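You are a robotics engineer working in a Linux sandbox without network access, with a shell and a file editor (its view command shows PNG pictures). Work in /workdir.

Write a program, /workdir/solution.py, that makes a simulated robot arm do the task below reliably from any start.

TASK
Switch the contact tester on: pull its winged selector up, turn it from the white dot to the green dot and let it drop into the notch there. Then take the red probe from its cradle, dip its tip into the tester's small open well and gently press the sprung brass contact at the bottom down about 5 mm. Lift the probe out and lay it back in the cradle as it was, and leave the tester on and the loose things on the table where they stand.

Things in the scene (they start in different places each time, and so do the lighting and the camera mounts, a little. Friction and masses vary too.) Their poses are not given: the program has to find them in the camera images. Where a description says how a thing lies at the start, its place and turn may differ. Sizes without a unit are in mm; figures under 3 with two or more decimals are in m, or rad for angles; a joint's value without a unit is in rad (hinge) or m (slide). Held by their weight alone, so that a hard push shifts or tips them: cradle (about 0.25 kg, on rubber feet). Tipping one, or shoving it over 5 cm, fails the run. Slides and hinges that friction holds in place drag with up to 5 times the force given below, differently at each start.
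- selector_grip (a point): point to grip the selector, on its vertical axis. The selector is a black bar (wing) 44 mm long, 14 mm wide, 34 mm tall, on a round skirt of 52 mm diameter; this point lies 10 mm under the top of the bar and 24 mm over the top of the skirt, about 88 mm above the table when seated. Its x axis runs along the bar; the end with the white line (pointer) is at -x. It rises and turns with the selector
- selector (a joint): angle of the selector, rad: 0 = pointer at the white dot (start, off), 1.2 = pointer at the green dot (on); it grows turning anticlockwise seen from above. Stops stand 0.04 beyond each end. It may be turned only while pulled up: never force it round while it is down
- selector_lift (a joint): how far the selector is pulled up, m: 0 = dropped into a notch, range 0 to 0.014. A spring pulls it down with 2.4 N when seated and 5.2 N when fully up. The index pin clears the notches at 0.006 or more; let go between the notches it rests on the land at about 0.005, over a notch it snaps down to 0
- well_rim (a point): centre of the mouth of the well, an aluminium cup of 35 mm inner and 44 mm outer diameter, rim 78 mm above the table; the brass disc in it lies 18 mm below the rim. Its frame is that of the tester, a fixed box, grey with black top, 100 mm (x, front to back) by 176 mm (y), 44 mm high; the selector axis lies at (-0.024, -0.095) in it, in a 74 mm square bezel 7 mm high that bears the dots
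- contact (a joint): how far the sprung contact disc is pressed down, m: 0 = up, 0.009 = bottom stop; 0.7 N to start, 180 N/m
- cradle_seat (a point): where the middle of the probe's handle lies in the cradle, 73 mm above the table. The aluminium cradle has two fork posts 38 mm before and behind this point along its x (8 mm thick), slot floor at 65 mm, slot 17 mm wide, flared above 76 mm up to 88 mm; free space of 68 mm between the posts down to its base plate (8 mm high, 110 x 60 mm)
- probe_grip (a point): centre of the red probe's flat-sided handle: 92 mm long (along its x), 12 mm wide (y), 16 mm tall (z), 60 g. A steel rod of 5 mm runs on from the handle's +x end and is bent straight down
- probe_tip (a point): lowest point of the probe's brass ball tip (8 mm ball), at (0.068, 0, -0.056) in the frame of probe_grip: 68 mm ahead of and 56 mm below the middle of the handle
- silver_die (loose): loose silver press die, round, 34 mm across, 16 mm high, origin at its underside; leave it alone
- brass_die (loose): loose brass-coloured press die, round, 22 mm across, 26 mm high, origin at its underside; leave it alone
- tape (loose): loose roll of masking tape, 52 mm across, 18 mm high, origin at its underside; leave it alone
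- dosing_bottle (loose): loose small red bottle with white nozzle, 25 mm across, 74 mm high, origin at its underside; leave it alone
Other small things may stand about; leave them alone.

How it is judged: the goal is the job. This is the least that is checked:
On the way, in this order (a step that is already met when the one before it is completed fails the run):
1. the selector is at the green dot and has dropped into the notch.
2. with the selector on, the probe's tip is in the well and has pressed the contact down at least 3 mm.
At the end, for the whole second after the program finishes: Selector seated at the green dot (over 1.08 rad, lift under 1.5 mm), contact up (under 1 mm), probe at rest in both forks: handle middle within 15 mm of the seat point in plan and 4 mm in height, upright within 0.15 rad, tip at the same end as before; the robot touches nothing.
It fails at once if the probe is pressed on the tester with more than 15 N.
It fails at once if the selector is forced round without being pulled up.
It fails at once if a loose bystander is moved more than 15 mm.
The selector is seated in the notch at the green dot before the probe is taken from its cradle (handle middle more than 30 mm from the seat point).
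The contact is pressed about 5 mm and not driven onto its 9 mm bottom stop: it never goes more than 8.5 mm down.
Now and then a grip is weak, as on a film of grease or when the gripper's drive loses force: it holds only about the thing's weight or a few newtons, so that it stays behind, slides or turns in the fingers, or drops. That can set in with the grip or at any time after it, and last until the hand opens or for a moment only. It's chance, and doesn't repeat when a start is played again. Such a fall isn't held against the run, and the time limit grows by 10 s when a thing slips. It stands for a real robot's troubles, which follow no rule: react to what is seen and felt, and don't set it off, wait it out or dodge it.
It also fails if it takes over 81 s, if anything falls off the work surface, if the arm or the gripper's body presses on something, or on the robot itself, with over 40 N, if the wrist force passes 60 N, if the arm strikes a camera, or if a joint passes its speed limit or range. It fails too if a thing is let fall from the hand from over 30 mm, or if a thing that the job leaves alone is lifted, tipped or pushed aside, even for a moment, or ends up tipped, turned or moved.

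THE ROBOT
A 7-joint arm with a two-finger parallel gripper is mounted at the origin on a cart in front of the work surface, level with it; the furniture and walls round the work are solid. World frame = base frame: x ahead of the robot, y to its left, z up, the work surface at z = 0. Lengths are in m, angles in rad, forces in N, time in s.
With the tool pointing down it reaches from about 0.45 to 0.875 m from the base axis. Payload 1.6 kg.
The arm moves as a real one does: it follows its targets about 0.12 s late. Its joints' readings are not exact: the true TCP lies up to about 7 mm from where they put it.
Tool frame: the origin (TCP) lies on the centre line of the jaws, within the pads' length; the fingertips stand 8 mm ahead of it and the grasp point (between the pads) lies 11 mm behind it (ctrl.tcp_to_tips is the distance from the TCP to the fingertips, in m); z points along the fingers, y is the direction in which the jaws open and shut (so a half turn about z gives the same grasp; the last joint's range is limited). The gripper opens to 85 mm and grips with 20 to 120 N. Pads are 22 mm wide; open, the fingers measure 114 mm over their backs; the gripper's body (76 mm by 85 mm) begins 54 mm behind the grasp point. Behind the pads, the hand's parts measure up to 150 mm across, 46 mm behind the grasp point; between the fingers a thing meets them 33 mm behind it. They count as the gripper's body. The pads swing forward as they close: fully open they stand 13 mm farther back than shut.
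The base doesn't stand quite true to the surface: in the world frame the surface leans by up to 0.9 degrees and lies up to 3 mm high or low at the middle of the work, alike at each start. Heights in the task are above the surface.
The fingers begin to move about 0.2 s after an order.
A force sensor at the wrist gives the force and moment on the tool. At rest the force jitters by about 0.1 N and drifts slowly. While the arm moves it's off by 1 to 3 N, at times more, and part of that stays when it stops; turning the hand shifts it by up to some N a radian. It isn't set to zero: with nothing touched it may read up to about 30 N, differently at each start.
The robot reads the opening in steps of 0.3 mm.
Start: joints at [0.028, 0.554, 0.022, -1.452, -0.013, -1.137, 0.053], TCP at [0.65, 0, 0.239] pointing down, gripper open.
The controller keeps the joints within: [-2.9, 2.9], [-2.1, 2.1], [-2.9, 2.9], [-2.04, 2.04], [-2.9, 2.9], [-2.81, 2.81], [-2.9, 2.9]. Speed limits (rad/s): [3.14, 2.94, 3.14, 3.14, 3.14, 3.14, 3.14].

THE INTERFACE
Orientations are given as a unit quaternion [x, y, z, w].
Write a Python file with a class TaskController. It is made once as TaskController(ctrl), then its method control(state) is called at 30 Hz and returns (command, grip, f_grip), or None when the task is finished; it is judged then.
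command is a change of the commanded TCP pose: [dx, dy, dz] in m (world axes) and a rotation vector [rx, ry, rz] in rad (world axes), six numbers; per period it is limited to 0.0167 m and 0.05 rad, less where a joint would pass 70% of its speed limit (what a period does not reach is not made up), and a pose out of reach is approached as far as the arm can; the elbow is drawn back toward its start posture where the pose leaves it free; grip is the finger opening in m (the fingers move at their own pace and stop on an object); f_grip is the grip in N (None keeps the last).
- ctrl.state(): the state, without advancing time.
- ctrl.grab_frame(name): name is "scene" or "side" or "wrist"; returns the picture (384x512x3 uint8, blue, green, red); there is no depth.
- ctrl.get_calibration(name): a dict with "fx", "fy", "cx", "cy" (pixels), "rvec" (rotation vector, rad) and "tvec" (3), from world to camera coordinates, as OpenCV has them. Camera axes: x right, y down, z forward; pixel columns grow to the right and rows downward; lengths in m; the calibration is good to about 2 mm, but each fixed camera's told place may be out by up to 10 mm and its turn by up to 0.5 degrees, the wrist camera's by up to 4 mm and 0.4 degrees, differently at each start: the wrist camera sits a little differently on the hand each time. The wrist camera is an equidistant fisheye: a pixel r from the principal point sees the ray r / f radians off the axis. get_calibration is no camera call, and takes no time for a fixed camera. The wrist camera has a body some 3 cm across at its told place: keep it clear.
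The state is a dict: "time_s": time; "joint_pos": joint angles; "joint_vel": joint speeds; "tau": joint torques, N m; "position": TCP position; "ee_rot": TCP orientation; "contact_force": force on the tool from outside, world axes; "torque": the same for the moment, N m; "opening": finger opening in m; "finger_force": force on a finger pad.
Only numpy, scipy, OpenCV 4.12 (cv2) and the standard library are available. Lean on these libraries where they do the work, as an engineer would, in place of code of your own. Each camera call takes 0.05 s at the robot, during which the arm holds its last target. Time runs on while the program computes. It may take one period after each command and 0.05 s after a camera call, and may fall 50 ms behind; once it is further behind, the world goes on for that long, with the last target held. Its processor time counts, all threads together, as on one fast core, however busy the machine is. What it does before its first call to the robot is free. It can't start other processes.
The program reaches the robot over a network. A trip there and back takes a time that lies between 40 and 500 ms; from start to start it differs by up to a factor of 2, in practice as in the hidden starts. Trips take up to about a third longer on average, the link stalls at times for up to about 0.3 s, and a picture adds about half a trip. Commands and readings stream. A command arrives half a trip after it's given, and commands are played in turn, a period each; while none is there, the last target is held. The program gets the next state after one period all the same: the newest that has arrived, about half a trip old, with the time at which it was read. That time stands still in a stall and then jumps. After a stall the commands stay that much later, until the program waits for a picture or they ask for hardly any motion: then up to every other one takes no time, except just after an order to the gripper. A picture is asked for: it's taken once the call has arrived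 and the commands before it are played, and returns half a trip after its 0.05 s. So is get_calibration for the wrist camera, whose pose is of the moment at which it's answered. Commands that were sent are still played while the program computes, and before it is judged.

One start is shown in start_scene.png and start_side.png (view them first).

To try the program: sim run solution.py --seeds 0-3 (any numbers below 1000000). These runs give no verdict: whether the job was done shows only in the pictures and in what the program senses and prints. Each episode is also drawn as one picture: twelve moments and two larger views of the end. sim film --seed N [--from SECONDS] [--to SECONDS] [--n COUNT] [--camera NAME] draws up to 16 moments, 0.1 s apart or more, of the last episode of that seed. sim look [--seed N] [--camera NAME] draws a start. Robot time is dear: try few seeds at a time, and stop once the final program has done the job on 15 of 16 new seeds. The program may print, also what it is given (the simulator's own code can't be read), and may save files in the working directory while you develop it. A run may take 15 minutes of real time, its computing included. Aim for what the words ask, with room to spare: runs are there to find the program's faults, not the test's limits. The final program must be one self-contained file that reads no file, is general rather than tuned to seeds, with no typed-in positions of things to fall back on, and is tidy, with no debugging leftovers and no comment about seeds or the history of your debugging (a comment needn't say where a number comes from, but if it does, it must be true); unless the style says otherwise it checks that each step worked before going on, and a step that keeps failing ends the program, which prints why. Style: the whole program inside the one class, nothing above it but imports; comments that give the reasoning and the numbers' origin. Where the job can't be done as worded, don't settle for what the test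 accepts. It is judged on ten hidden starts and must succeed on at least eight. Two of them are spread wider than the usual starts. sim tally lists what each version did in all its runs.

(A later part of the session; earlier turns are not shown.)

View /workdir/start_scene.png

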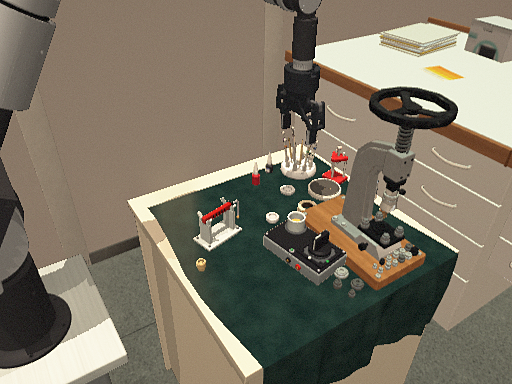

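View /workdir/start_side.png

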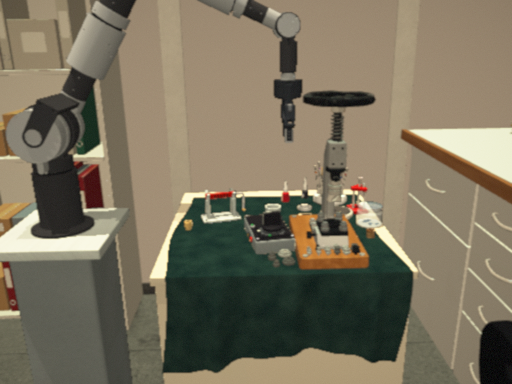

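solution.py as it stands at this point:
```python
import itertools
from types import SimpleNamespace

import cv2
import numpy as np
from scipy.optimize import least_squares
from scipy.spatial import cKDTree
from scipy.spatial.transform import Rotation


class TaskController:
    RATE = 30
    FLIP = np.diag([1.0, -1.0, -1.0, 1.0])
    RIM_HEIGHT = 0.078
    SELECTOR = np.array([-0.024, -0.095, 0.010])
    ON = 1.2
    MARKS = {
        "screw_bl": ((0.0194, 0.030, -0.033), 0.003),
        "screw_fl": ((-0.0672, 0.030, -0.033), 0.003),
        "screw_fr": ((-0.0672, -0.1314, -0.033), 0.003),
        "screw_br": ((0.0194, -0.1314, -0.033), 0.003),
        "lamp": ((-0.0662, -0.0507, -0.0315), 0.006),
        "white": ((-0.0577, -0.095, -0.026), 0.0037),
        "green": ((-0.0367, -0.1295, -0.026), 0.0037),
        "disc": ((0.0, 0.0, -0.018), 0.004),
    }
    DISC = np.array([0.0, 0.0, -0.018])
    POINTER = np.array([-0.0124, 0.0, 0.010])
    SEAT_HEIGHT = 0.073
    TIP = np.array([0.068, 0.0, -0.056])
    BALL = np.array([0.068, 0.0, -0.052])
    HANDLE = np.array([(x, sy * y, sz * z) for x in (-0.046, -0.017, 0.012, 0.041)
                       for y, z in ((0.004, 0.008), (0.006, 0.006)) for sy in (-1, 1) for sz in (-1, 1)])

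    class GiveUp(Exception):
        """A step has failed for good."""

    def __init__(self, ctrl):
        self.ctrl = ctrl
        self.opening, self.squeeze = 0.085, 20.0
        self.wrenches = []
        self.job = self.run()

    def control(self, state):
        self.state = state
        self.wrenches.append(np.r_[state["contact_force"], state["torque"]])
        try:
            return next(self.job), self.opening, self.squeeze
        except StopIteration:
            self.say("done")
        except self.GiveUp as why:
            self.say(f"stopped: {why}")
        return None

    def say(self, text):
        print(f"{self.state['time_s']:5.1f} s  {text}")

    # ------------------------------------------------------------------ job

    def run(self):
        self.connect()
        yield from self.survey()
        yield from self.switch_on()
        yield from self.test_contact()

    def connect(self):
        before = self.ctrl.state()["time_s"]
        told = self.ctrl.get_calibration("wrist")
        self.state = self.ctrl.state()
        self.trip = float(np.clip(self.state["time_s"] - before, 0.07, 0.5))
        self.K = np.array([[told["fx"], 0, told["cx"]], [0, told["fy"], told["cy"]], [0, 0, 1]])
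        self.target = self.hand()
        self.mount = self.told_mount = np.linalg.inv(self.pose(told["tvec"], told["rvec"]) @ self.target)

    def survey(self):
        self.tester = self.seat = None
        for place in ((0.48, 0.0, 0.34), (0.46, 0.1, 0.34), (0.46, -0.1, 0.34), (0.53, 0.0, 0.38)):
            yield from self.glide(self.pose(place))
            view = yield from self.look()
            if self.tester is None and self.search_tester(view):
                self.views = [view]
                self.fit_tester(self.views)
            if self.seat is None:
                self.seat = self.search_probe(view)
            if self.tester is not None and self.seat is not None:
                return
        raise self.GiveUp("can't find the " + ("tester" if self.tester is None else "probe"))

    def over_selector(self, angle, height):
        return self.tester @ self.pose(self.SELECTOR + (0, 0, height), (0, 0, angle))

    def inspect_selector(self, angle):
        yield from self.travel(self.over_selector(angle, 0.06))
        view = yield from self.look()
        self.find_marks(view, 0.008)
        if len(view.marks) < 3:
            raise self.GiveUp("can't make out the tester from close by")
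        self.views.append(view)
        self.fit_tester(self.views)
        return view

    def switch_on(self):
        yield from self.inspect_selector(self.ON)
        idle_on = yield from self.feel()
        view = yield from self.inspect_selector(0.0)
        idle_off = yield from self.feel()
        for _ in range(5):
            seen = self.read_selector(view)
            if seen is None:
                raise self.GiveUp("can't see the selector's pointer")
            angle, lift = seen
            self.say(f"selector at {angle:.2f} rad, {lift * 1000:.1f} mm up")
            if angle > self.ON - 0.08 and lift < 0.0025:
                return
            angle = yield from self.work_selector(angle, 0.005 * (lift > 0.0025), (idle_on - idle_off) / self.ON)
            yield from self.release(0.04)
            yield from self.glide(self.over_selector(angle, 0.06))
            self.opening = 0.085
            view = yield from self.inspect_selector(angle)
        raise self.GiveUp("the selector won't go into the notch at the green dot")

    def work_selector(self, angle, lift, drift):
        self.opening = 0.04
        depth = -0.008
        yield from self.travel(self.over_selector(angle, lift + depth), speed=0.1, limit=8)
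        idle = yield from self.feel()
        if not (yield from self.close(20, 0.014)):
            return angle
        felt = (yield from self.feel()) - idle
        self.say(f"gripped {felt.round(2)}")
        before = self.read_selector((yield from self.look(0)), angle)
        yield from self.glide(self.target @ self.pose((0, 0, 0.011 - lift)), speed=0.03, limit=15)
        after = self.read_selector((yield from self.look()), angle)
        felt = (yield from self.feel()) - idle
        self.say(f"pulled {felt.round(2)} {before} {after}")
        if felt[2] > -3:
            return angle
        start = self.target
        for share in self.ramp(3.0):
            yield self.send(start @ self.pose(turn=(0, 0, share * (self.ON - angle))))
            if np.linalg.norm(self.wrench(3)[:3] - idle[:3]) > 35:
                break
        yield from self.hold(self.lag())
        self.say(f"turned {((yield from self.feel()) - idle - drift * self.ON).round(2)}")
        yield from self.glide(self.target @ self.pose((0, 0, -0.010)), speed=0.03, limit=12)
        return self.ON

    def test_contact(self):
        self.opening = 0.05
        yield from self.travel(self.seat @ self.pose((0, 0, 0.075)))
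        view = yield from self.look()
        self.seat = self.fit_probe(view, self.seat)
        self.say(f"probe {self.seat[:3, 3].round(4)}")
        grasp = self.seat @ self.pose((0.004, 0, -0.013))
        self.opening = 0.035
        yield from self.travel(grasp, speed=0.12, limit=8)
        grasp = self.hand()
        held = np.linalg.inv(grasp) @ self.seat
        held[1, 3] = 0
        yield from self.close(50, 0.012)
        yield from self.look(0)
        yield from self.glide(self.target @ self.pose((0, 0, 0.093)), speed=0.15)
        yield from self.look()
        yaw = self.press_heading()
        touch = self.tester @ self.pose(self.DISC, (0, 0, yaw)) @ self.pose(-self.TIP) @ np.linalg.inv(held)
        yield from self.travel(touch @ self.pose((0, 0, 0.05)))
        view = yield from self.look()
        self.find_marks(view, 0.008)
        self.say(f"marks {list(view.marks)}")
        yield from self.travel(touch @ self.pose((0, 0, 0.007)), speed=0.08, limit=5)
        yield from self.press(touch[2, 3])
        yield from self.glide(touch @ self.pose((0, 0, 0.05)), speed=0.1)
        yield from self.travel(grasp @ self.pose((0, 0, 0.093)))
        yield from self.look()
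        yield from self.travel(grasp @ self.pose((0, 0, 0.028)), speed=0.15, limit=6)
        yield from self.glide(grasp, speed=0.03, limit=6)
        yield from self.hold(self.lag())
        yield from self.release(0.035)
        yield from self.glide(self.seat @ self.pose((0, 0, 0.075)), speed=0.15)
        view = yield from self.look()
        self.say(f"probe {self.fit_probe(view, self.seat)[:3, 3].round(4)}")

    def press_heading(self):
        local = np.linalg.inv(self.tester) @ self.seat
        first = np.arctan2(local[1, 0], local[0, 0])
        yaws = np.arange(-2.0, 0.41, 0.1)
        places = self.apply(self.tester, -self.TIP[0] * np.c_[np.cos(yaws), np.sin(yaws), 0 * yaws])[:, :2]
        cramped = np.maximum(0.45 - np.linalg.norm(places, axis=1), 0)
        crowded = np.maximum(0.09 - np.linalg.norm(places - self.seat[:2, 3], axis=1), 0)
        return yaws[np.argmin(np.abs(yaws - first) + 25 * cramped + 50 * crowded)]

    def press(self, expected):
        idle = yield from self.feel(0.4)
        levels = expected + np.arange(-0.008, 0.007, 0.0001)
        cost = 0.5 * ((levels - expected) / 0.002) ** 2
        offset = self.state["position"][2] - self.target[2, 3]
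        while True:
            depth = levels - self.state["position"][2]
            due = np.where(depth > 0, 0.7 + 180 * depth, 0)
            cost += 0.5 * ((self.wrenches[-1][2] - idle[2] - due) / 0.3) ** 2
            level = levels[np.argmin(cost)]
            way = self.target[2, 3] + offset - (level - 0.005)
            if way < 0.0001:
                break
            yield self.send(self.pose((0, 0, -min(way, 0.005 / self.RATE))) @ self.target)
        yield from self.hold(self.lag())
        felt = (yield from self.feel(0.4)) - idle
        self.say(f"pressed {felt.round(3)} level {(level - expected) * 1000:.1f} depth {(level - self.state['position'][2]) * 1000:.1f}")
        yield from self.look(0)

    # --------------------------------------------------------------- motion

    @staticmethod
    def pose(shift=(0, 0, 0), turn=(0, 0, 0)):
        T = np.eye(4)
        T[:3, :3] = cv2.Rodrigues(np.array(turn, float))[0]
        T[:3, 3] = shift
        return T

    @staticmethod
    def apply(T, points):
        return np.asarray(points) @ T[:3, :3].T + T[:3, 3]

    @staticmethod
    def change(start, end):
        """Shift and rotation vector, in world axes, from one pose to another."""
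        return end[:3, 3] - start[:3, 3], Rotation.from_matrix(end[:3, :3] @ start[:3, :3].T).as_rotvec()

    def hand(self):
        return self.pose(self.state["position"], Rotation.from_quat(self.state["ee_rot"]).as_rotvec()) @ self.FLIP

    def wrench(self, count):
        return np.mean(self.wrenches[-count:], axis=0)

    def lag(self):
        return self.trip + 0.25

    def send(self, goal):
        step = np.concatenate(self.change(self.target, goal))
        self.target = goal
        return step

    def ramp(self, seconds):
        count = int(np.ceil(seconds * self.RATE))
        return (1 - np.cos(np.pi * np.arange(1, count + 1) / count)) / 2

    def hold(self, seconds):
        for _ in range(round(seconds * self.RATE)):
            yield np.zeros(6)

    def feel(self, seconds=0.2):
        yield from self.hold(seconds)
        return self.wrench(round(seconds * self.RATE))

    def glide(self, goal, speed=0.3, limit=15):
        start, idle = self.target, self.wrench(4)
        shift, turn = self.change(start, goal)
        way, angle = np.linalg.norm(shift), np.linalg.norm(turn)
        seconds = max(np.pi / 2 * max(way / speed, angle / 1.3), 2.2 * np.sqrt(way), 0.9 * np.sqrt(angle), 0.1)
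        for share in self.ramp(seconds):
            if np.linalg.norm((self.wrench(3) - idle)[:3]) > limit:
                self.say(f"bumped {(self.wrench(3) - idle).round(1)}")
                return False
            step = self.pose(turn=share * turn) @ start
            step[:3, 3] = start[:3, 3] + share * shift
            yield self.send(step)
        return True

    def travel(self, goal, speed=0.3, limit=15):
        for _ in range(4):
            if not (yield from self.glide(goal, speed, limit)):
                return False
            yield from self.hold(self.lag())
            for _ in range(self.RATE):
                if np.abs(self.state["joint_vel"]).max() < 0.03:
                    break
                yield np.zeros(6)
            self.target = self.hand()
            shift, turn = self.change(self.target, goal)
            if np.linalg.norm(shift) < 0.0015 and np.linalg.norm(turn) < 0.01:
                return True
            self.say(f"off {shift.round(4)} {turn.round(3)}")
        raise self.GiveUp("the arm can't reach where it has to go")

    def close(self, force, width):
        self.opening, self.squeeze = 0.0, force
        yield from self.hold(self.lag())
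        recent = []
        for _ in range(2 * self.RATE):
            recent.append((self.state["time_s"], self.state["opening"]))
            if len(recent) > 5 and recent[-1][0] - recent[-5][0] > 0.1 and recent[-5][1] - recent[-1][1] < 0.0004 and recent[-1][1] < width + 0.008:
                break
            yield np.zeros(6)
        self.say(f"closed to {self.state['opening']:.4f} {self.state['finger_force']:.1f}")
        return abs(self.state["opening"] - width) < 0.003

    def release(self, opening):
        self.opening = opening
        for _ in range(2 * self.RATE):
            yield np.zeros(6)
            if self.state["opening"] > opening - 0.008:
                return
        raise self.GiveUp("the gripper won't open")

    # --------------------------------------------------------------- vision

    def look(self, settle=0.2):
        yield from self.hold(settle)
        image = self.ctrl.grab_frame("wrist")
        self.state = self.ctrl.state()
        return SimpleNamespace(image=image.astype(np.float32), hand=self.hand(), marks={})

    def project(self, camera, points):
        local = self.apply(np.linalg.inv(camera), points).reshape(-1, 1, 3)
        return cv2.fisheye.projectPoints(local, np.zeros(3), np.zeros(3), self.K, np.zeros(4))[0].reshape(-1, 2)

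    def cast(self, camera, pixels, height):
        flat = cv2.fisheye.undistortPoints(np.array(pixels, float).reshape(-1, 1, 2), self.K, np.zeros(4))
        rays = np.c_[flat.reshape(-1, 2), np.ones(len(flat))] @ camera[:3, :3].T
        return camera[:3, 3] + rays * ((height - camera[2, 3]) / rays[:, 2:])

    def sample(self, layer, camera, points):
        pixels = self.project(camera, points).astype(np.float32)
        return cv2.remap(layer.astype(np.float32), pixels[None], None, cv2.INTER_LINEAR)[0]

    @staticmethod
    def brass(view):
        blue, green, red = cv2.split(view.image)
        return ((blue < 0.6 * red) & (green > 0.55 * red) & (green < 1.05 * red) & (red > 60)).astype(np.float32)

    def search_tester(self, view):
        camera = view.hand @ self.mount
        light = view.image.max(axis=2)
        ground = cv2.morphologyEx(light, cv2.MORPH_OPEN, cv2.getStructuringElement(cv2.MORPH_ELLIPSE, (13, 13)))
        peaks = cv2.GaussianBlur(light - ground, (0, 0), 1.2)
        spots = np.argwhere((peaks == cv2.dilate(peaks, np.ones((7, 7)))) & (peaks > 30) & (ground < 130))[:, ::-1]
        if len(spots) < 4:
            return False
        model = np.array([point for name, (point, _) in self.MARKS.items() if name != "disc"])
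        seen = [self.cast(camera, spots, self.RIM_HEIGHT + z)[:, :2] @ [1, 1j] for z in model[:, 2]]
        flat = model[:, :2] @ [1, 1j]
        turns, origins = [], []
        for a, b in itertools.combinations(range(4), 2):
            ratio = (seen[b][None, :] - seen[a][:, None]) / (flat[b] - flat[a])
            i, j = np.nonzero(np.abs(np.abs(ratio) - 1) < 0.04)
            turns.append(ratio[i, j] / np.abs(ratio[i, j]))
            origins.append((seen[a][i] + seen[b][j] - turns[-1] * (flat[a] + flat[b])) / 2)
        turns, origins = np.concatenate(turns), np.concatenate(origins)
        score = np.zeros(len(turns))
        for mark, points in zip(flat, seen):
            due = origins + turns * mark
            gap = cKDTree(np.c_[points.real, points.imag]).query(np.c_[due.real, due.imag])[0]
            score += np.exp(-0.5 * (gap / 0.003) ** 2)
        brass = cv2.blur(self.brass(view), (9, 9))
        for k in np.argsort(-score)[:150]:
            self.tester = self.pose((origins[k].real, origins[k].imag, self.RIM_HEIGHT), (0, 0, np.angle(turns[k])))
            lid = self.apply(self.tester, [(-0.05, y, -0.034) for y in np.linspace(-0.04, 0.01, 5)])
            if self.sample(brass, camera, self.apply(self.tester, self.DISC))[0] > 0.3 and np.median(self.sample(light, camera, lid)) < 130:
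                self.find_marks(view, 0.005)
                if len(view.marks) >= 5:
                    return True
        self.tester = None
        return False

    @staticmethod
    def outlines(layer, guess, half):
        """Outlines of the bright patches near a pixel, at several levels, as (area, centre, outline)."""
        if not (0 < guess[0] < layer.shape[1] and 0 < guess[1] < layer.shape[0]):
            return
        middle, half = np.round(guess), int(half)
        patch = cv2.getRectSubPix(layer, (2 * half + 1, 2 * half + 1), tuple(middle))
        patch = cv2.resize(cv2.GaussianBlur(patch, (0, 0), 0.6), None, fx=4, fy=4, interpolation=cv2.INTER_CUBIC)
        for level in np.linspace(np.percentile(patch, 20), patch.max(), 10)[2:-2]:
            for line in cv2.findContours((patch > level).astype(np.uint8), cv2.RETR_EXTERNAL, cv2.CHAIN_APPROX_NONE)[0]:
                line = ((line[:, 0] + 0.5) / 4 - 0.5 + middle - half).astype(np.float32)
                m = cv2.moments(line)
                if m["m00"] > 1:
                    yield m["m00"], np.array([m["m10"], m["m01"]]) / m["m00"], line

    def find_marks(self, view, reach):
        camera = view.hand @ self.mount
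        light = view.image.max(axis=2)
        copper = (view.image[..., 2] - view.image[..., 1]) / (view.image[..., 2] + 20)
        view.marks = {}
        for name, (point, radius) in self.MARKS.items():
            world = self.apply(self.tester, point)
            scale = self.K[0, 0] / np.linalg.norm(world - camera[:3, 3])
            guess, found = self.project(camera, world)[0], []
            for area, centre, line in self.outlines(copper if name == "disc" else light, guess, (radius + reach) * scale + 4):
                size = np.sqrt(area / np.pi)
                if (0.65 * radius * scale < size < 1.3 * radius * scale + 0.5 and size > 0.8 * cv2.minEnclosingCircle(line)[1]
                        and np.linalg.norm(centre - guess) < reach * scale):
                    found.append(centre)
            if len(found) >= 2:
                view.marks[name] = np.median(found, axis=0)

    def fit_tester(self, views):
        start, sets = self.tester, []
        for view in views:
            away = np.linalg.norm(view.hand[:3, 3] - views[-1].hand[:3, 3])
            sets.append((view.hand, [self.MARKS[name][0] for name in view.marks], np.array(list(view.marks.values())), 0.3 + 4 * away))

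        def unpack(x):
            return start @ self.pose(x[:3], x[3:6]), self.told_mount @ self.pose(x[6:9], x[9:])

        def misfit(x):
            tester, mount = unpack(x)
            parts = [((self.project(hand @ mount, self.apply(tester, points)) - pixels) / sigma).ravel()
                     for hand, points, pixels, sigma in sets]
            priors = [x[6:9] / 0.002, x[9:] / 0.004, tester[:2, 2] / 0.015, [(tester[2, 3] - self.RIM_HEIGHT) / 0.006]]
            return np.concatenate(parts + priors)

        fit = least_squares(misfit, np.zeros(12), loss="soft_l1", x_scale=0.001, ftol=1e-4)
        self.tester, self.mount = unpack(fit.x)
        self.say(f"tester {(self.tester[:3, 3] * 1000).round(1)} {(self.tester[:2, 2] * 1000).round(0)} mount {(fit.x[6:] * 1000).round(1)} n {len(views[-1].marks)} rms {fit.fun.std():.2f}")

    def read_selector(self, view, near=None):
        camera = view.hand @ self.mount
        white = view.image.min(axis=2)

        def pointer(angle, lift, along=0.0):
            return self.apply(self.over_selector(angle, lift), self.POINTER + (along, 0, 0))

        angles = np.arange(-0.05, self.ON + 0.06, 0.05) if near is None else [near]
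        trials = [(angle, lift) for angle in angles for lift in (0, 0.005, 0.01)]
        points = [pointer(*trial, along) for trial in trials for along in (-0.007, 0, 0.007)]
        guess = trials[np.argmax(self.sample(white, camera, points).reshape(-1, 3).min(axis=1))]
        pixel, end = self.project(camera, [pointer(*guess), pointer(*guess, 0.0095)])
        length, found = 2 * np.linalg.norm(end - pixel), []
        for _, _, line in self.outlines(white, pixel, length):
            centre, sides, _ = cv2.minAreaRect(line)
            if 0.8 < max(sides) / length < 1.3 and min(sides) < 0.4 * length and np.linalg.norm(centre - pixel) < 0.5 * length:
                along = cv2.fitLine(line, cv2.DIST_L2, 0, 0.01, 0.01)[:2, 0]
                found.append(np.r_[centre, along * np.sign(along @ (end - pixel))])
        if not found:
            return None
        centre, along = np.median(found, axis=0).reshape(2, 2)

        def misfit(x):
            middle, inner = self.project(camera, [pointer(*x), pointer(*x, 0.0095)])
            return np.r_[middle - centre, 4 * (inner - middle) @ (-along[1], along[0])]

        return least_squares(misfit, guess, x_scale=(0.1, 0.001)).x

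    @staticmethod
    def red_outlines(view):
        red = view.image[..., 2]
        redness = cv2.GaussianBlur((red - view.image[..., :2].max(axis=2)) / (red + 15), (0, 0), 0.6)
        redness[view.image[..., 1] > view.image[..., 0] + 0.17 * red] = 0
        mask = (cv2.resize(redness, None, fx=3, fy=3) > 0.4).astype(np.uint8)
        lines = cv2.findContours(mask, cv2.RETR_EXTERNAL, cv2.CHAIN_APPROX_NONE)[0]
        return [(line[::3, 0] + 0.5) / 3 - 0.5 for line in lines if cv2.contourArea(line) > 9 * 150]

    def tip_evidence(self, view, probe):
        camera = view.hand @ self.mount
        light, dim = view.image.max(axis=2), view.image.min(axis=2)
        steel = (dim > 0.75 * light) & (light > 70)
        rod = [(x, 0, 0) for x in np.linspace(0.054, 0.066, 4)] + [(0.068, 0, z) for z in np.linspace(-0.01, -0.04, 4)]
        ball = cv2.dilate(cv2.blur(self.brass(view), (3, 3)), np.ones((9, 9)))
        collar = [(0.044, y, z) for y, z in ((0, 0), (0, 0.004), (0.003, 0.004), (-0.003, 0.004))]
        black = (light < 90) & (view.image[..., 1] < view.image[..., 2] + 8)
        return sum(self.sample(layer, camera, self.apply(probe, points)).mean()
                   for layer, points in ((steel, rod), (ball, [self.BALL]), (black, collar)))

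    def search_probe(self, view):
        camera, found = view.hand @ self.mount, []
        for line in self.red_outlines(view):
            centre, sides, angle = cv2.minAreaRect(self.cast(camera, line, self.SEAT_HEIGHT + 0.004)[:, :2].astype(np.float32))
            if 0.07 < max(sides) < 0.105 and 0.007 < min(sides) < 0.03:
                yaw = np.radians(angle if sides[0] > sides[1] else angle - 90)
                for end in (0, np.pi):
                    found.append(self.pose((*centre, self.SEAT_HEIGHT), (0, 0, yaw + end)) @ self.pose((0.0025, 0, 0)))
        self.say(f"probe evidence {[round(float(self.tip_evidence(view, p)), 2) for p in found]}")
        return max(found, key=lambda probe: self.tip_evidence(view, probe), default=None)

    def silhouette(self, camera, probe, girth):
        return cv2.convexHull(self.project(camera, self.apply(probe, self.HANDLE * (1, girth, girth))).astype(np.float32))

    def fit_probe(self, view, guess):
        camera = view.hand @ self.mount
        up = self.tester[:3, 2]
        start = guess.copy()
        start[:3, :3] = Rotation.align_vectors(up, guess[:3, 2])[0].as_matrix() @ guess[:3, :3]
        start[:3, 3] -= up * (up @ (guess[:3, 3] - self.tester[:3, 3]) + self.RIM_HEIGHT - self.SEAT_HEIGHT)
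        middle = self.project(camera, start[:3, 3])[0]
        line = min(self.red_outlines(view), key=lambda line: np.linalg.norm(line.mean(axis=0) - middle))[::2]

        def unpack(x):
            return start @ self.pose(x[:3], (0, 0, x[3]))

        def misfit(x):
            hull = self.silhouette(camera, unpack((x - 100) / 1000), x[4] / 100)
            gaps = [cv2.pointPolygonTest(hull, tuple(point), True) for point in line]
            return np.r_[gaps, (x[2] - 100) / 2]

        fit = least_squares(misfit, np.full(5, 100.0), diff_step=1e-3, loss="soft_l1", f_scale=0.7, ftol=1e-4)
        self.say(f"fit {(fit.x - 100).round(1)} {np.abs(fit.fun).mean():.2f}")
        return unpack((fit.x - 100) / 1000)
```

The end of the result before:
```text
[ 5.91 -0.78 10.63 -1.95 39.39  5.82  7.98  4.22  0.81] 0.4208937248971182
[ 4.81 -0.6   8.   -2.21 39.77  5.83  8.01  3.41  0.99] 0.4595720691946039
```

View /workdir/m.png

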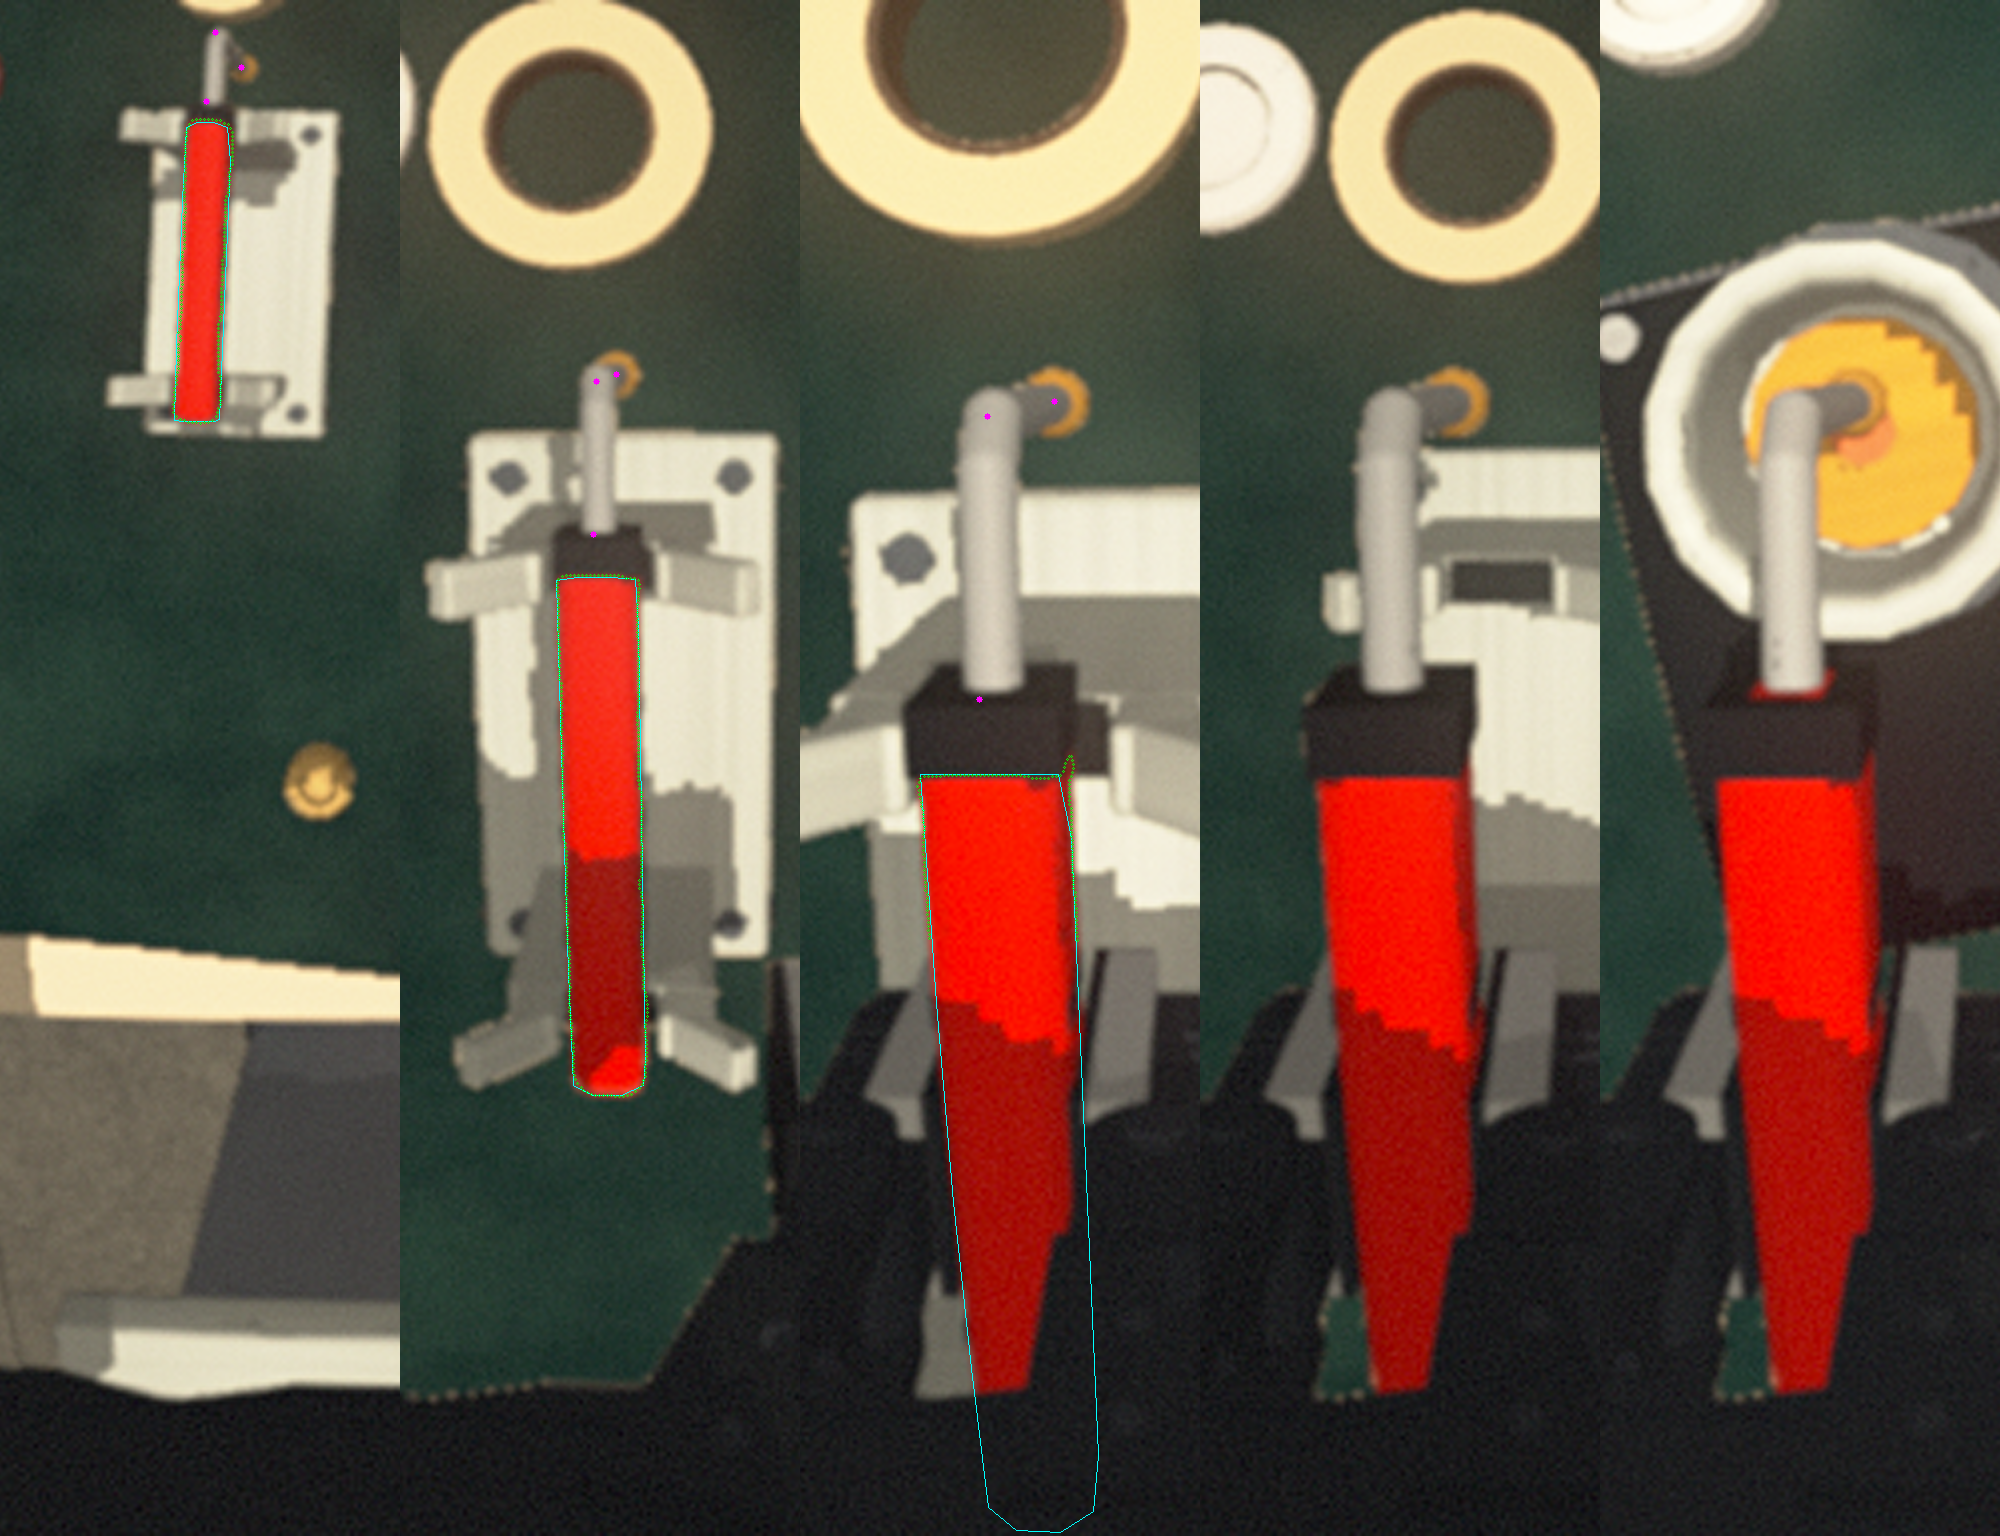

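```bash
cd /workdir; python3 - <<'E'
s=open('solution.py').read()
a=s.index("    HANDLE = np.array("); b=s.index("    class GiveUp")
s=s[:a]+'''    HANDLE = np.array([(x, side * y, z) for side in (-1, 1)
                       for y, z, front in ((0.0025, 0.008, 0.04), (0.0058, 0.0046, 0.039),
                                           (0.0058, -0.0046, 0.03), (0.0025, -0.008, 0.03))
                       for x in np.linspace(-0.046, front, 4)])
    BALANCE = 0.010
    CARRY = 0.093
    OUTLOOKS = ((0.48, 0.0, 0.34), (0.46, 0.12, 0.34), (0.46, -0.12, 0.34), (0.53, 0.0, 0.38))

    class Dropped(Exception):
        """The probe has left the fingers."""

'''+s[b:]
s=s.replace("        self.wrenches = []\n","        self.wrenches = []\n        self.held = None\n        self.pressed = False\n")
s=s.replace("for place in ((0.48, 0.0, 0.34), (0.46, 0.1, 0.34), (0.46, -0.1, 0.34), (0.53, 0.0, 0.38)):","for place in self.OUTLOOKS:")
a=s.index("    def switch_on(self)"); b=s.index("    # --------------------------------------------------------------- motion")
s=s[:a]+'''    def switch_on(self):
        yield from self.inspect_selector(self.ON)
        angle = 0.0
        for _ in range(6):
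            seen = self.read_selector((yield from self.inspect_selector(angle)))
            if seen is None:
                self.say("can't see the selector's pointer")
                continue
            angle, lift = seen
            self.say(f"selector at {angle:.2f} rad, {lift * 1000:.1f} mm up")
            if angle > self.ON - 0.08 and lift < 0.003:
                return
            angle = yield from self.work_selector(angle, 0.005 if lift > 0.003 else 0.0)
            yield from self.release(0.04)
            yield from self.glide(self.pose((0, 0, 0.04)) @ self.target, limit=30)
            self.opening = 0.085
        raise self.GiveUp("the selector won't go into the notch at the green dot")

    def work_selector(self, angle, lift):
        self.opening = 0.04
        if not (yield from self.travel(self.over_selector(angle, lift - 0.008), speed=0.1, limit=8)):
            return angle
        idle = yield from self.feel()
        if not 0.011 < (yield from self.close(20)) < 0.017:
            return angle
        yield from self.glide(self.target @ self.pose((0, 0, 0.011 - lift)), speed=0.03, limit=25)
        for _ in range(4):
            seen = self.read_selector((yield from self.look()), angle)
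            loaded = yield from self.feel(0.1)
            self.say(f"pulled {(loaded - idle).round(2)} {seen}")
            if loaded[2] - idle[2] > -2.5 or (seen is not None and seen[1] < 0.008):
                self.say("the selector has slipped down in the fingers")
                return angle
            start, first = self.target, angle
            for share in self.ramp(0.4 + 1.3 * abs(self.ON - first)):
                felt = self.wrench(3) - loaded
                if felt[2] > (1.3 if angle < 0.2 else 2.5) or abs(felt[5]) > 0.25 or np.linalg.norm(felt[:2]) > 25:
                    self.say(f"turn halted {felt.round(2)}")
                    break
                angle = first + share * (self.ON - first)
                yield self.send(start @ self.pose(turn=(0, 0, angle - first)))
            else:
                yield from self.hold(0.2)
                self.say(f"turned {(self.wrench(3) - idle).round(2)}")
                yield from self.glide(self.target @ self.pose((0, 0, -0.0105)), speed=0.03, limit=15)
                break
        return angle

    def test_contact(self):
        probe = self.seat = yield from self.inspect_cradle(first=True)
        for _ in range(7):
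            try:
                if probe is None:
                    probe = yield from self.find_fallen()
                ready = self.is_seated(probe) and not self.pressed
                if (yield from self.pick_up(probe)) and ready:
                    yield from self.dip()
                if self.held is not None:
                    yield from self.lay_down()
                probe = yield from self.inspect_cradle()
            except self.Dropped:
                self.say("the probe has dropped out of the fingers")
                probe = self.held = None
                yield from self.back_off()
            if probe is not None and self.is_seated(probe) and self.pressed:
                return
        raise self.GiveUp("the probe won't go back in its cradle" if self.pressed else "can't press the contact")

    def back_off(self):
        yield from self.hold(self.lag())
        yield from self.release(0.035)
        self.target = self.hand()
        yield from self.glide(self.pose((0, 0, max(0.16 - self.target[2, 3], 0))) @ self.target, limit=30)
        self.opening = 0.085

    def is_seated(self, probe):
        off = np.linalg.inv(self.seat) @ probe
        shift, turn = self.change(np.eye(4), off)
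        return np.linalg.norm(shift[:2]) < 0.008 and abs(shift[2]) < 0.004 and np.linalg.norm(turn) < 0.13

    def inspect_cradle(self, first=False):
        self.opening = 0.06
        for aside in (0.0, 0.02):
            yield from self.travel(self.seat @ self.pose((0, aside, 0.08)))
            view = yield from self.look()
            start = self.stand_on_table(self.seat) if first else self.seat
            probe, _, gap = self.fit_probe([view], start, (0.01, 0.01, 0.002, 0, 0, 0.2))
            if gap < 0.8:
                roll = 0.0 if first else self.find_roll([view], probe)[0]
                self.say(f"cradle {(np.linalg.inv(start) @ probe)[:3, 3].round(4)} gap {gap:.2f} roll {roll:.2f} {self.tip_evidence(view, probe):.2f}")
                return probe @ self.pose(turn=(roll, 0, 0))
            self.say(f"gap {gap:.2f}")
            if not first:
                return None
        raise self.GiveUp("can't make out the probe from close by")

    def stand_on_table(self, probe):
        up, level = self.tester[:3, 2], probe.copy()
        level[:3, :3] = Rotation.align_vectors(up, probe[:3, 2])[0].as_matrix() @ probe[:3, :3]
        level[:3, 3] += up * (self.SEAT_HEIGHT - self.height(probe[:3, 3]))
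        return level

    def height(self, point):
        return self.tester[:3, 2] @ (point - self.tester[:3, 3]) + self.RIM_HEIGHT

    def find_fallen(self):
        self.opening = 0.085
        for place in self.OUTLOOKS:
            yield from self.travel(self.pose(place))
            views = [(yield from self.look(0))]
            guesses = self.handle_guesses(views[0], 0.04, 0.04)
            if guesses:
                break
        else:
            raise self.GiveUp("can't see where the probe has fallen")
        guess = guesses[0]
        for side in (-0.04, 0.04):
            place = self.apply(guess, (0, side, 0)) - (0.04, 0, 0)
            yield from self.travel(self.pose((np.clip(place[0], 0.42, 0.57), place[1], 0.19)))
            views.append((yield from self.look(0)))
        eye, found = (views[0].hand @ self.mount)[:3, 3], []
        ray = (guess[:3, 3] - eye) / (guess[2, 3] - eye[2])

        def astray(height):
            point = eye + ray * (height - eye[2])
            return sum(self.nearest_outline(view, point)[1] for view in views[1:])

        height = min(np.arange(0, 0.12, 0.005), key=astray)
        for start in guesses[:2]:
            start[:3, 3] = eye + ray * (height - eye[2])
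            probe, _, gap = self.fit_probe(views, start, (0.03, 0.03, 0.03, 0, 0.5, 0.5))
            roll, evidence = self.find_roll(views, probe)
            found.append((evidence, gap, probe @ self.pose(turn=(roll, 0, 0))))
        evidence, gap, probe = max(found, key=lambda entry: entry[0])
        probe, _, gap = self.fit_probe(views, probe, (0.01, 0.01, 0.01, 0, 0.2, 0.2))
        self.say(f"probe found at {probe[:3, 3].round(3)} {Rotation.from_matrix(probe[:3, :3]).as_euler('xyz').round(2)} gap {gap:.2f} {[round(float(f[0]), 2) for f in found]}")
        if gap > 2.5:
            raise self.GiveUp("can't make out how the fallen probe lies")
        return probe

    def pick_up(self, probe):
        roll, pitch, yaw = Rotation.from_matrix(probe[:3, :3]).as_euler("xyz")
        quarter = np.clip(np.round(roll / (np.pi / 2)), -1, 1) * np.pi / 2
        lean = Rotation.from_euler("xyz", (np.clip(roll - quarter, -0.2, 0.2), np.clip(pitch, -0.45, 0.45), np.clip(yaw, -2.5, 2.5)))
        grasp = self.pose(self.apply(probe, (self.BALANCE, 0, 0)), lean.as_rotvec())
        in_cradle = np.linalg.norm(probe[:3, 3] - self.seat[:3, 3]) < 0.025
        grasp = grasp @ self.pose((0, 0, -0.012 if in_cradle else 0.002))
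        self.opening = 0.035
        if in_cradle:
            if np.linalg.norm(self.target[:2, 3] - grasp[:2, 3]) > 0.025:
                yield from self.glide(grasp @ self.pose((0, 0, 0.09)))
            arrived = yield from self.travel(grasp, speed=0.12, limit=8)
        else:
            yield from self.glide(self.pose((0, 0, 0.16 - grasp[2, 3])) @ grasp)
            arrived = yield from self.travel(grasp @ self.pose((0, 0, 0.012)), speed=0.12, limit=6)
            if arrived:
                yield from self.touch_down(grasp @ self.pose((0, 0, -0.008)))
        width = (yield from self.close(50)) if arrived else 0.0
        if not 0.009 < width < 0.019:
            self.say("missed the probe's handle")
            yield from self.back_off()
            return False
        held = np.linalg.inv(self.hand()) @ probe
        quarter = np.sign(roll) * np.pi / 2 if width > 0.014 else 0.0
        held = self.pose(held[:3, 3] * (1, 0, 1), (0, -np.arcsin(held[2, 0]), 0)) @ self.pose(turn=(quarter, 0, 0))
        view = yield from self.look(0)
        slack = (0.003, 0.002, 0, 0, 0, 0.02) if quarter == 0 else (0.003, 0, 0.002, 0, 0.02, 0)
        probe, self.girth, gap = self.fit_probe([view], view.hand @ held, slack, in_hand=True)
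        self.held = self.gripped = np.linalg.inv(view.hand) @ probe
        self.say(f"held {self.held[:3, 3].round(4)} girth {self.girth:.2f} gap {gap:.2f}")
        yield from self.glide(self.pose((0, 0, 0.012)) @ self.target, speed=0.06)
        if not (yield from self.grip_is_firm()):
            if in_cradle:
                return False
            yield from self.glide(self.pose((0, 0, -0.008)) @ self.target, speed=0.03, limit=4)
            raise self.Dropped
        yield from self.rise()
        return (yield from self.grip_is_firm())

    def touch_down(self, goal):
        idle, start = (yield from self.feel(0.1)), self.target
        shift, _ = self.change(start, goal)
        count = int(np.linalg.norm(shift) / 0.008 * self.RATE)
        for k in range(count + round(self.lag() * self.RATE)):
            if self.wrench(2)[2] - idle[2] > 2.5:
                yield from self.glide(self.pose((0, 0, self.state["position"][2] + 0.002 - self.target[2, 3])) @ self.target, limit=40)
                yield from self.hold(self.lag())
                return
            yield self.send(self.pose(shift * min((k + 1) / count, 1)) @ start)

    def rise(self):
        lowest = min(self.height(point) for point in self.apply(self.target @ self.held, [self.TIP, (-0.046, 0, -0.008)]))
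        yield from self.glide(self.pose((0, 0, np.clip(0.11 - lowest, 0, 0.185 - self.target[2, 3]))) @ self.target, speed=0.15)

    def grip_is_firm(self, settle=0.1):
        view = yield from self.look(settle)
        sideways = abs(self.held[1, 1]) < 0.5
        slack = (0.004, 0.01, 0, 0, 0, 0.2) if sideways else (0.004, 0, 0.01, 0, 0.2, 0)
        probe, _, gap = self.fit_probe([view], view.hand @ self.held, slack, in_hand=True, girth=self.girth)
        held = np.linalg.inv(view.hand) @ probe
        shift, turn = self.change(self.gripped, held)
        self.say(f"in hand {(shift * 1000).round(1)} {turn[1]:.3f} gap {gap:.2f}")
        if gap > 3 or held[2, 3] < -0.03:
            raise self.Dropped
        firm = np.linalg.norm(shift) < 0.004 and np.linalg.norm(turn) < 0.08
        self.held = self.gripped if firm else held
        if not firm:
            self.say("the probe has slipped in the fingers")
        return firm

    def press_heading(self):
        local = np.linalg.inv(self.tester) @ self.seat
        first = np.arctan2(local[1, 0], local[0, 0])
        yaws = np.arange(-2.0, 0.41, 0.1)
        places = self.apply(self.tester, -0.06 * np.c_[np.cos(yaws), np.sin(yaws), 0 * yaws])[:, :2]
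        cramped = np.maximum(0.45 - np.linalg.norm(places, axis=1), 0)
        crowded = np.maximum(0.09 - np.linalg.norm(places - self.seat[:2, 3], axis=1), 0)
        return yaws[np.argmin(np.abs(yaws - first) + 25 * cramped + 50 * crowded)]

    def dip(self):
        heading = self.press_heading()

        def touching(height):
            return self.tester @ self.pose(self.DISC + (0, 0, height), (0, 0, heading)) @ self.pose(-self.TIP) @ np.linalg.inv(self.held)

        if not (yield from self.travel(touching(0.05))) or not (yield from self.grip_is_firm(0)):
            return
        self.find_marks(self.last_view, 0.008)
        if len(self.last_view.marks) >= 3:
            self.views.append(self.last_view)
            self.fit_tester(self.views)
        if (yield from self.travel(touching(0.007), speed=0.08, limit=4)):
            yield from self.press(touching(0)[2, 3])
        yield from self.rise()
        yield from self.grip_is_firm()

    def press(self, expected):
        idle = yield from self.feel(0.4)
        levels = expected + np.arange(-0.008, 0.007, 0.0001)
        cost = 0.5 * ((levels - expected) / 0.002) ** 2
        offset = self.state["position"][2] - self.target[2, 3]
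        step = min(0.005, 0.002 / self.lag()) / self.RATE
        while True:
            depth = levels - self.state["position"][2]
            due = np.where(depth > 0, 0.7 + 180 * depth, 0)
            cost += 0.5 * ((self.wrenches[-1][2] - idle[2] - due) / 0.3) ** 2
            level = levels[np.argmin(cost)]
            way = self.target[2, 3] + offset - (level - 0.005)
            if way < 0.0001 or self.wrench(3)[2] - idle[2] > 2.5:
                break
            yield self.send(self.pose((0, 0, -min(way, step))) @ self.target)
        yield from self.hold(self.lag())
        force = (yield from self.feel(0.3))[2] - idle[2]
        depth = level - self.state["position"][2]
        firm = yield from self.grip_is_firm(0)
        self.say(f"contact met {(level - expected) * 1000:+.1f} mm from where it was seen, pressed {depth * 1000:.1f} mm with {force:.1f} N")
        self.pressed = bool(firm and depth > 0.004 and 1.1 < force < 2.5)

    def lay_down(self):
        sideways = abs(self.held[1, 1]) < 0.5

        def resting(height):
            pitch = -np.arcsin(self.held[2, 0])
            tilt = self.pose(turn=(0.7 * np.sign(self.held[2, 1]), 0, 0) if sideways else (0, pitch - np.clip(pitch, -0.5, 0.5), 0))
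            return self.seat @ self.pose((0, 0, height + 0.009 * sideways)) @ tilt @ np.linalg.inv(self.held)

        for attempt in range(3):
            if np.linalg.norm((self.target @ self.held - self.seat)[:3, 3]) > 0.03:
                yield from self.travel(resting(self.CARRY))
                yield from self.grip_is_firm(0)
                yield from self.travel(resting(0.025), speed=0.15, limit=5)
            yield from self.glide(resting(0), speed=0.025, limit=4)
            yield from self.hold(self.lag())
            short = self.state["position"][2] - resting(0)[2, 3]
            self.say(f"short {short:.4f}")
            if short < 0.005 + 0.005 * attempt:
                break
            self.say("the probe has caught on the cradle")
            yield from self.rise()
        else:
            raise self.GiveUp("the probe won't go down into the forks")
        self.held = None
        yield from self.release(0.035)
        yield from self.glide(self.target @ self.pose((0, 0, 0.045)), speed=0.15, limit=30)
        if sideways:
            yield from self.glide(self.pose((0, 0, 0.04)) @ self.target)

'''+s[b:]
s=s.replace('''    def send(self, goal):
''','''    def send(self, goal):
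        if self.held is not None and self.state["opening"] < 0.004:
            raise self.Dropped
''')
a=s.index("    def close(self"); b=s.index("    def release(self")
s=s[:a]+'''    def close(self, force):
        self.opening, self.squeeze = 0.0, force
        yield from self.hold(self.lag())
        firm = 0
        for _ in range(int(1.2 * self.RATE)):
            firm = firm + 1 if self.state["finger_force"] > 0.5 * force else 0
            if firm > 3:
                break
            yield np.zeros(6)
        self.say(f"closed to {self.state['opening']:.4f} {self.state['finger_force']:.1f}")
        return self.state["opening"]

'''+s[b:]
s=s.replace('''        return SimpleNamespace(image=image.astype(np.float32), hand=self.hand(), marks={})''','''        self.last_view = SimpleNamespace(image=image.astype(np.float32), hand=self.hand(), marks={}, red=None, layers=None)
        return self.last_view''')
a=s.index("    @staticmethod\n    def red_outlines")
s=s[:a]+'''    @staticmethod
    def red_outlines(view):
        if view.red is None:
            blue, green, red = cv2.split(view.image)
            redness = cv2.GaussianBlur((red - np.maximum(blue, green)) / (red + 15), (0, 0), 0.6)
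            redness[green > blue + 0.17 * red] = 0
            mask = (cv2.resize(redness, None, fx=3, fy=3) > 0.4).astype(np.uint8)
            lines = cv2.findContours(mask, cv2.RETR_EXTERNAL, cv2.CHAIN_APPROX_NONE)[0]
            view.red = [(line[::3, 0] + 0.5) / 3 - 0.5 for line in lines if cv2.contourArea(line) > 9 * 120]
        return view.red

    def nearest_outline(self, view, point):
        pixel = self.project(view.hand @ self.mount, point)[0]
        lines = [(line, np.linalg.norm(line.mean(axis=0) - pixel)) for line in self.red_outlines(view)]
        return min(lines, key=lambda entry: entry[1], default=(None, 1000.0))

    def tip_evidence(self, view, probe):
        if view.layers is None:
            light, dim = view.image.max(axis=2), view.image.min(axis=2)
            steel = (dim > 0.75 * light) & (light > 70)
            ball = cv2.dilate(cv2.blur(self.brass(view), (3, 3)), np.ones((9, 9)))
            black = (light < 90) & (view.image[..., 1] < view.image[..., 2] + 8)
            view.layers = [layer.astype(np.float32) for layer in (steel, ball, black)]
        rod = [(x, 0, 0) for x in np.linspace(0.054, 0.066, 3)] + [(0.068, 0, z) for z in np.linspace(-0.01, -0.04, 6)]
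        collar = [(0.044, y, z) for y, z in ((0, 0.004), (0, -0.004), (0.003, 0), (-0.003, 0))]
        return sum(self.sample(layer, view.hand @ self.mount, self.apply(probe, points)).mean()
                   for layer, points in zip(view.layers, (rod, [self.BALL], collar)))

    def find_roll(self, views, probe):
        rolls = np.arange(-22, 23) * 0.1
        scores = np.array([np.mean([self.tip_evidence(view, probe @ self.pose(turn=(roll, 0, 0))) for view in views]) for roll in rolls])
        best = np.argmax(scores + 0.3 * (rolls == 0))
        return rolls[best], scores[best]

    def handle_guesses(self, view, height, shortest):
        camera, found = view.hand @ self.mount, []
        for line in self.red_outlines(view):
            centre, sides, angle = cv2.minAreaRect(self.cast(camera, line, height)[:, :2].astype(np.float32))
            if shortest < max(sides) < 0.115 and 0.007 < min(sides) < 0.4 * max(sides):
                yaw = np.radians(angle if sides[0] > sides[1] else angle - 90)
                found += [(max(sides), self.pose((*centre, height), (0, 0, yaw + end))) for end in (0, np.pi)]
        return [guess for _, guess in sorted(found, key=lambda entry: -entry[0])]

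    def search_probe(self, view):
        found = [guess @ self.pose((0.003, 0, -0.004)) for guess in self.handle_guesses(view, self.SEAT_HEIGHT + 0.004, 0.07)]
        self.say(f"probe evidence {[round(float(self.tip_evidence(view, p)), 2) for p in found]}")
        return max(found, key=lambda probe: self.tip_evidence(view, probe), default=None)

    def fit_probe(self, views, start, slack, in_hand=False, girth=None):
        sets = []
        for view in views:
            camera = view.hand @ self.mount
            line, distance = self.nearest_outline(view, start[:3, 3])
            if distance < 80:
                if in_hand:
                    line = line[line[:, 1] < self.project(camera, self.apply(view.hand, (-0.011, 0, 0.02)))[0, 1]]
                if len(line) > 20:
                    sets.append((camera, line[::1 + len(line) // 120]))
        if not sets:
            return start, 1.0, np.inf
        slack = np.r_[slack, 0.1 if girth is None else 0]
        free = np.nonzero(slack)[0]

        def unpack(x):
            change = np.zeros(7)
            change[free] = (x - 10) * slack[free]
            return start @ self.pose(change[:3], change[3:6]), (girth or 1.0) + change[6]

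        def gaps(x):
            probe, thick = unpack(x)
            corners, out = self.apply(probe, self.HANDLE * (1, thick, thick)), []
            for camera, line in sets:
                hull = cv2.convexHull(self.project(camera, corners).astype(np.float32))
                out += [cv2.pointPolygonTest(hull, point, True) for point in line.tolist()]
            return np.array(out)

        x = np.full(len(free), 10.0)
        for scale in (10.0, 0.7):
            x = least_squares(lambda x: np.r_[0.7 * gaps(x), x - 10], x, diff_step=1e-3, loss="soft_l1", f_scale=scale, ftol=1e-3, max_nfev=25).x
        return *unpack(x), np.mean(np.minimum(np.abs(gaps(x)), 8))
'''
s=s.replace("layer.astype(np.float32), pixels[None]","layer, pixels[None]")
open('solution.py','w').write(s)
E
cat > dev/load.py <<'E'
import pickle,sys; sys.path.insert(0,'.')
from solution import *
np.set_printoptions(precision=3,suppress=True,linewidth=200)
def load(s,k=-1):
    log,pics,said=pickle.load(open(f'data/s{s}.pkl','rb'))
    c=TaskController(None); c.state=log[0][0]
    for n in('K','mount','told_mount','tester','seat'): setattr(c,n,pics[k][n])
    V=[SimpleNamespace(image=p['image'].astype(np.float32),hand=p['hand'],red=None,layers=None,marks={}) for p in pics]
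    return c,V,pics,log,said
E
cat > dev/t4.py <<'E'
from load import *
import time
c,V,pics,log,said=load(1)
st=c.stand_on_table(c.seat)
for i in(6,12):
    t=time.time(); p,g,gap=c.fit_probe([V[i]],st,(0.01, 0.01, 0.002, 0, 0, 0.2)); print(p[:3,3]*1000,g,gap,time.time()-t,c.find_roll([V[i]],p),time.time()-t)
    if i==6: P=p
h=np.linalg.inv(V[7].hand)@P; h[1,3]=0
p,g,gap=c.fit_probe([V[7]],V[7].hand@h,(0.003, 0.002, 0, 0, 0, 0.02),True); h=np.linalg.inv(V[7].hand)@p; print(h[:3,3]*1000,g,gap)
for i in(7,8,9,10,11):
  for d in ([0,0,0],[0,.012,0],[0,.005,.3],[.005,0,-.3]):
    p,_,gap=c.fit_probe([V[i]],V[i].hand@h@c.pose([d[0],0,d[1]],[0,d[2],0]),(0.004, 0, 0.01, 0, 0.2, 0),True,g); a,b=c.change(h,np.linalg.inv(V[i].hand)@p); print(i,d,a*1000,b,gap)
E
python3 dev/t4.py
```

```text
[586.154  52.519  74.767] 0.9903748152438927 0.20690908156370602 0.03208017349243164 (np.float64(0.0), np.float32(2.9140625)) 0.06248021125793457
[586.121  53.425  74.712] 0.986570329725256 0.23070851541239548 0.015001296997070312 (np.float64(0.0), np.float32(2.9140625)) 0.039507150650024414
[ 0.613  0.959 21.298] 1.0096137817388584 0.9308688369577722
7 [0, 0, 0] [ 0.594 -0.015 -0.847] [-0.001 -0.049  0.   ] 0.85148490113688
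7 [0, 0.012, 0] [ 0.583 -0.015 -0.829] [-0.001 -0.048  0.   ] 0.8526949721081001
7 [0, 0.005, 0.3] [ 0.495 -0.012 -0.778] [-0.001 -0.043  0.   ] 0.8594180660581193
7 [0.005, 0, -0.3] [ 0.699 -0.018 -1.015] [-0.001 -0.059  0.   ] 0.8353778060314612
8 [0, 0, 0] [ 0.971 -0.024 -1.05 ] [-0.002 -0.075  0.   ] 0.8250710271127651
8 [0, 0.012, 0] [ 0.931 -0.023 -0.99 ] [-0.002 -0.072  0.   ] 0.8300609789585787
8 [0, 0.005, 0.3] [ 0.918 -0.023 -0.979] [-0.002 -0.071  0.   ] 0.8313135981623124
8 [0.005, 0, -0.3] [ 1.109 -0.028 -1.181] [-0.002 -0.085  0.   ] 0.8117638102144344
9 [0, 0, 0] [ 1.102 -0.028 -1.113] [-0.002 -0.076  0.   ] 1.1209941500148124
9 [0, 0.012, 0] [ 1.094 -0.027 -1.092] [-0.002 -0.076  0.   ] 1.1221637330023537
9 [0, 0.005, 0.3] [ 1.055 -0.026 -1.051] [-0.002 -0.073  0.   ] 1.1259202344196921
9 [0.005, 0, -0.3] [ 1.22  -0.031 -1.204] [-0.002 -0.084  0.   ] 1.1125864404756598
10 [0, 0, 0] [ 1.34  -0.034 -1.153] [-0.002 -0.095  0.   ] 1.247033775005385
10 [0, 0.012, 0] [ 1.332 -0.033 -1.134] [-0.002 -0.094  0.   ] 1.2481889804622381
10 [0, 0.005, 0.3] [ 1.289 -0.032 -1.097] [-0.002 -0.091  0.   ] 1.2516150752494224
10 [0.005, 0, -0.3] [ 1.486 -0.037 -1.241] [-0.003 -0.103  0.   ] 1.2387636573502896
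11 [0, 0, 0] [ 1.    -0.025 -1.044] [-0.002 -0.077  0.   ] 0.8424668275089782
11 [0, 0.012, 0] [ 0.991 -0.025 -1.021] [-0.002 -0.076  0.   ] 0.8438332457578716
11 [0, 0.005, 0.3] [ 0.951 -0.024 -0.975] [-0.002 -0.073  0.   ] 0.8484164253125602
11 [0.005, 0, -0.3] [ 1.107 -0.028 -1.139] [-0.002 -0.084  0.   ] 0.833107113624696
```

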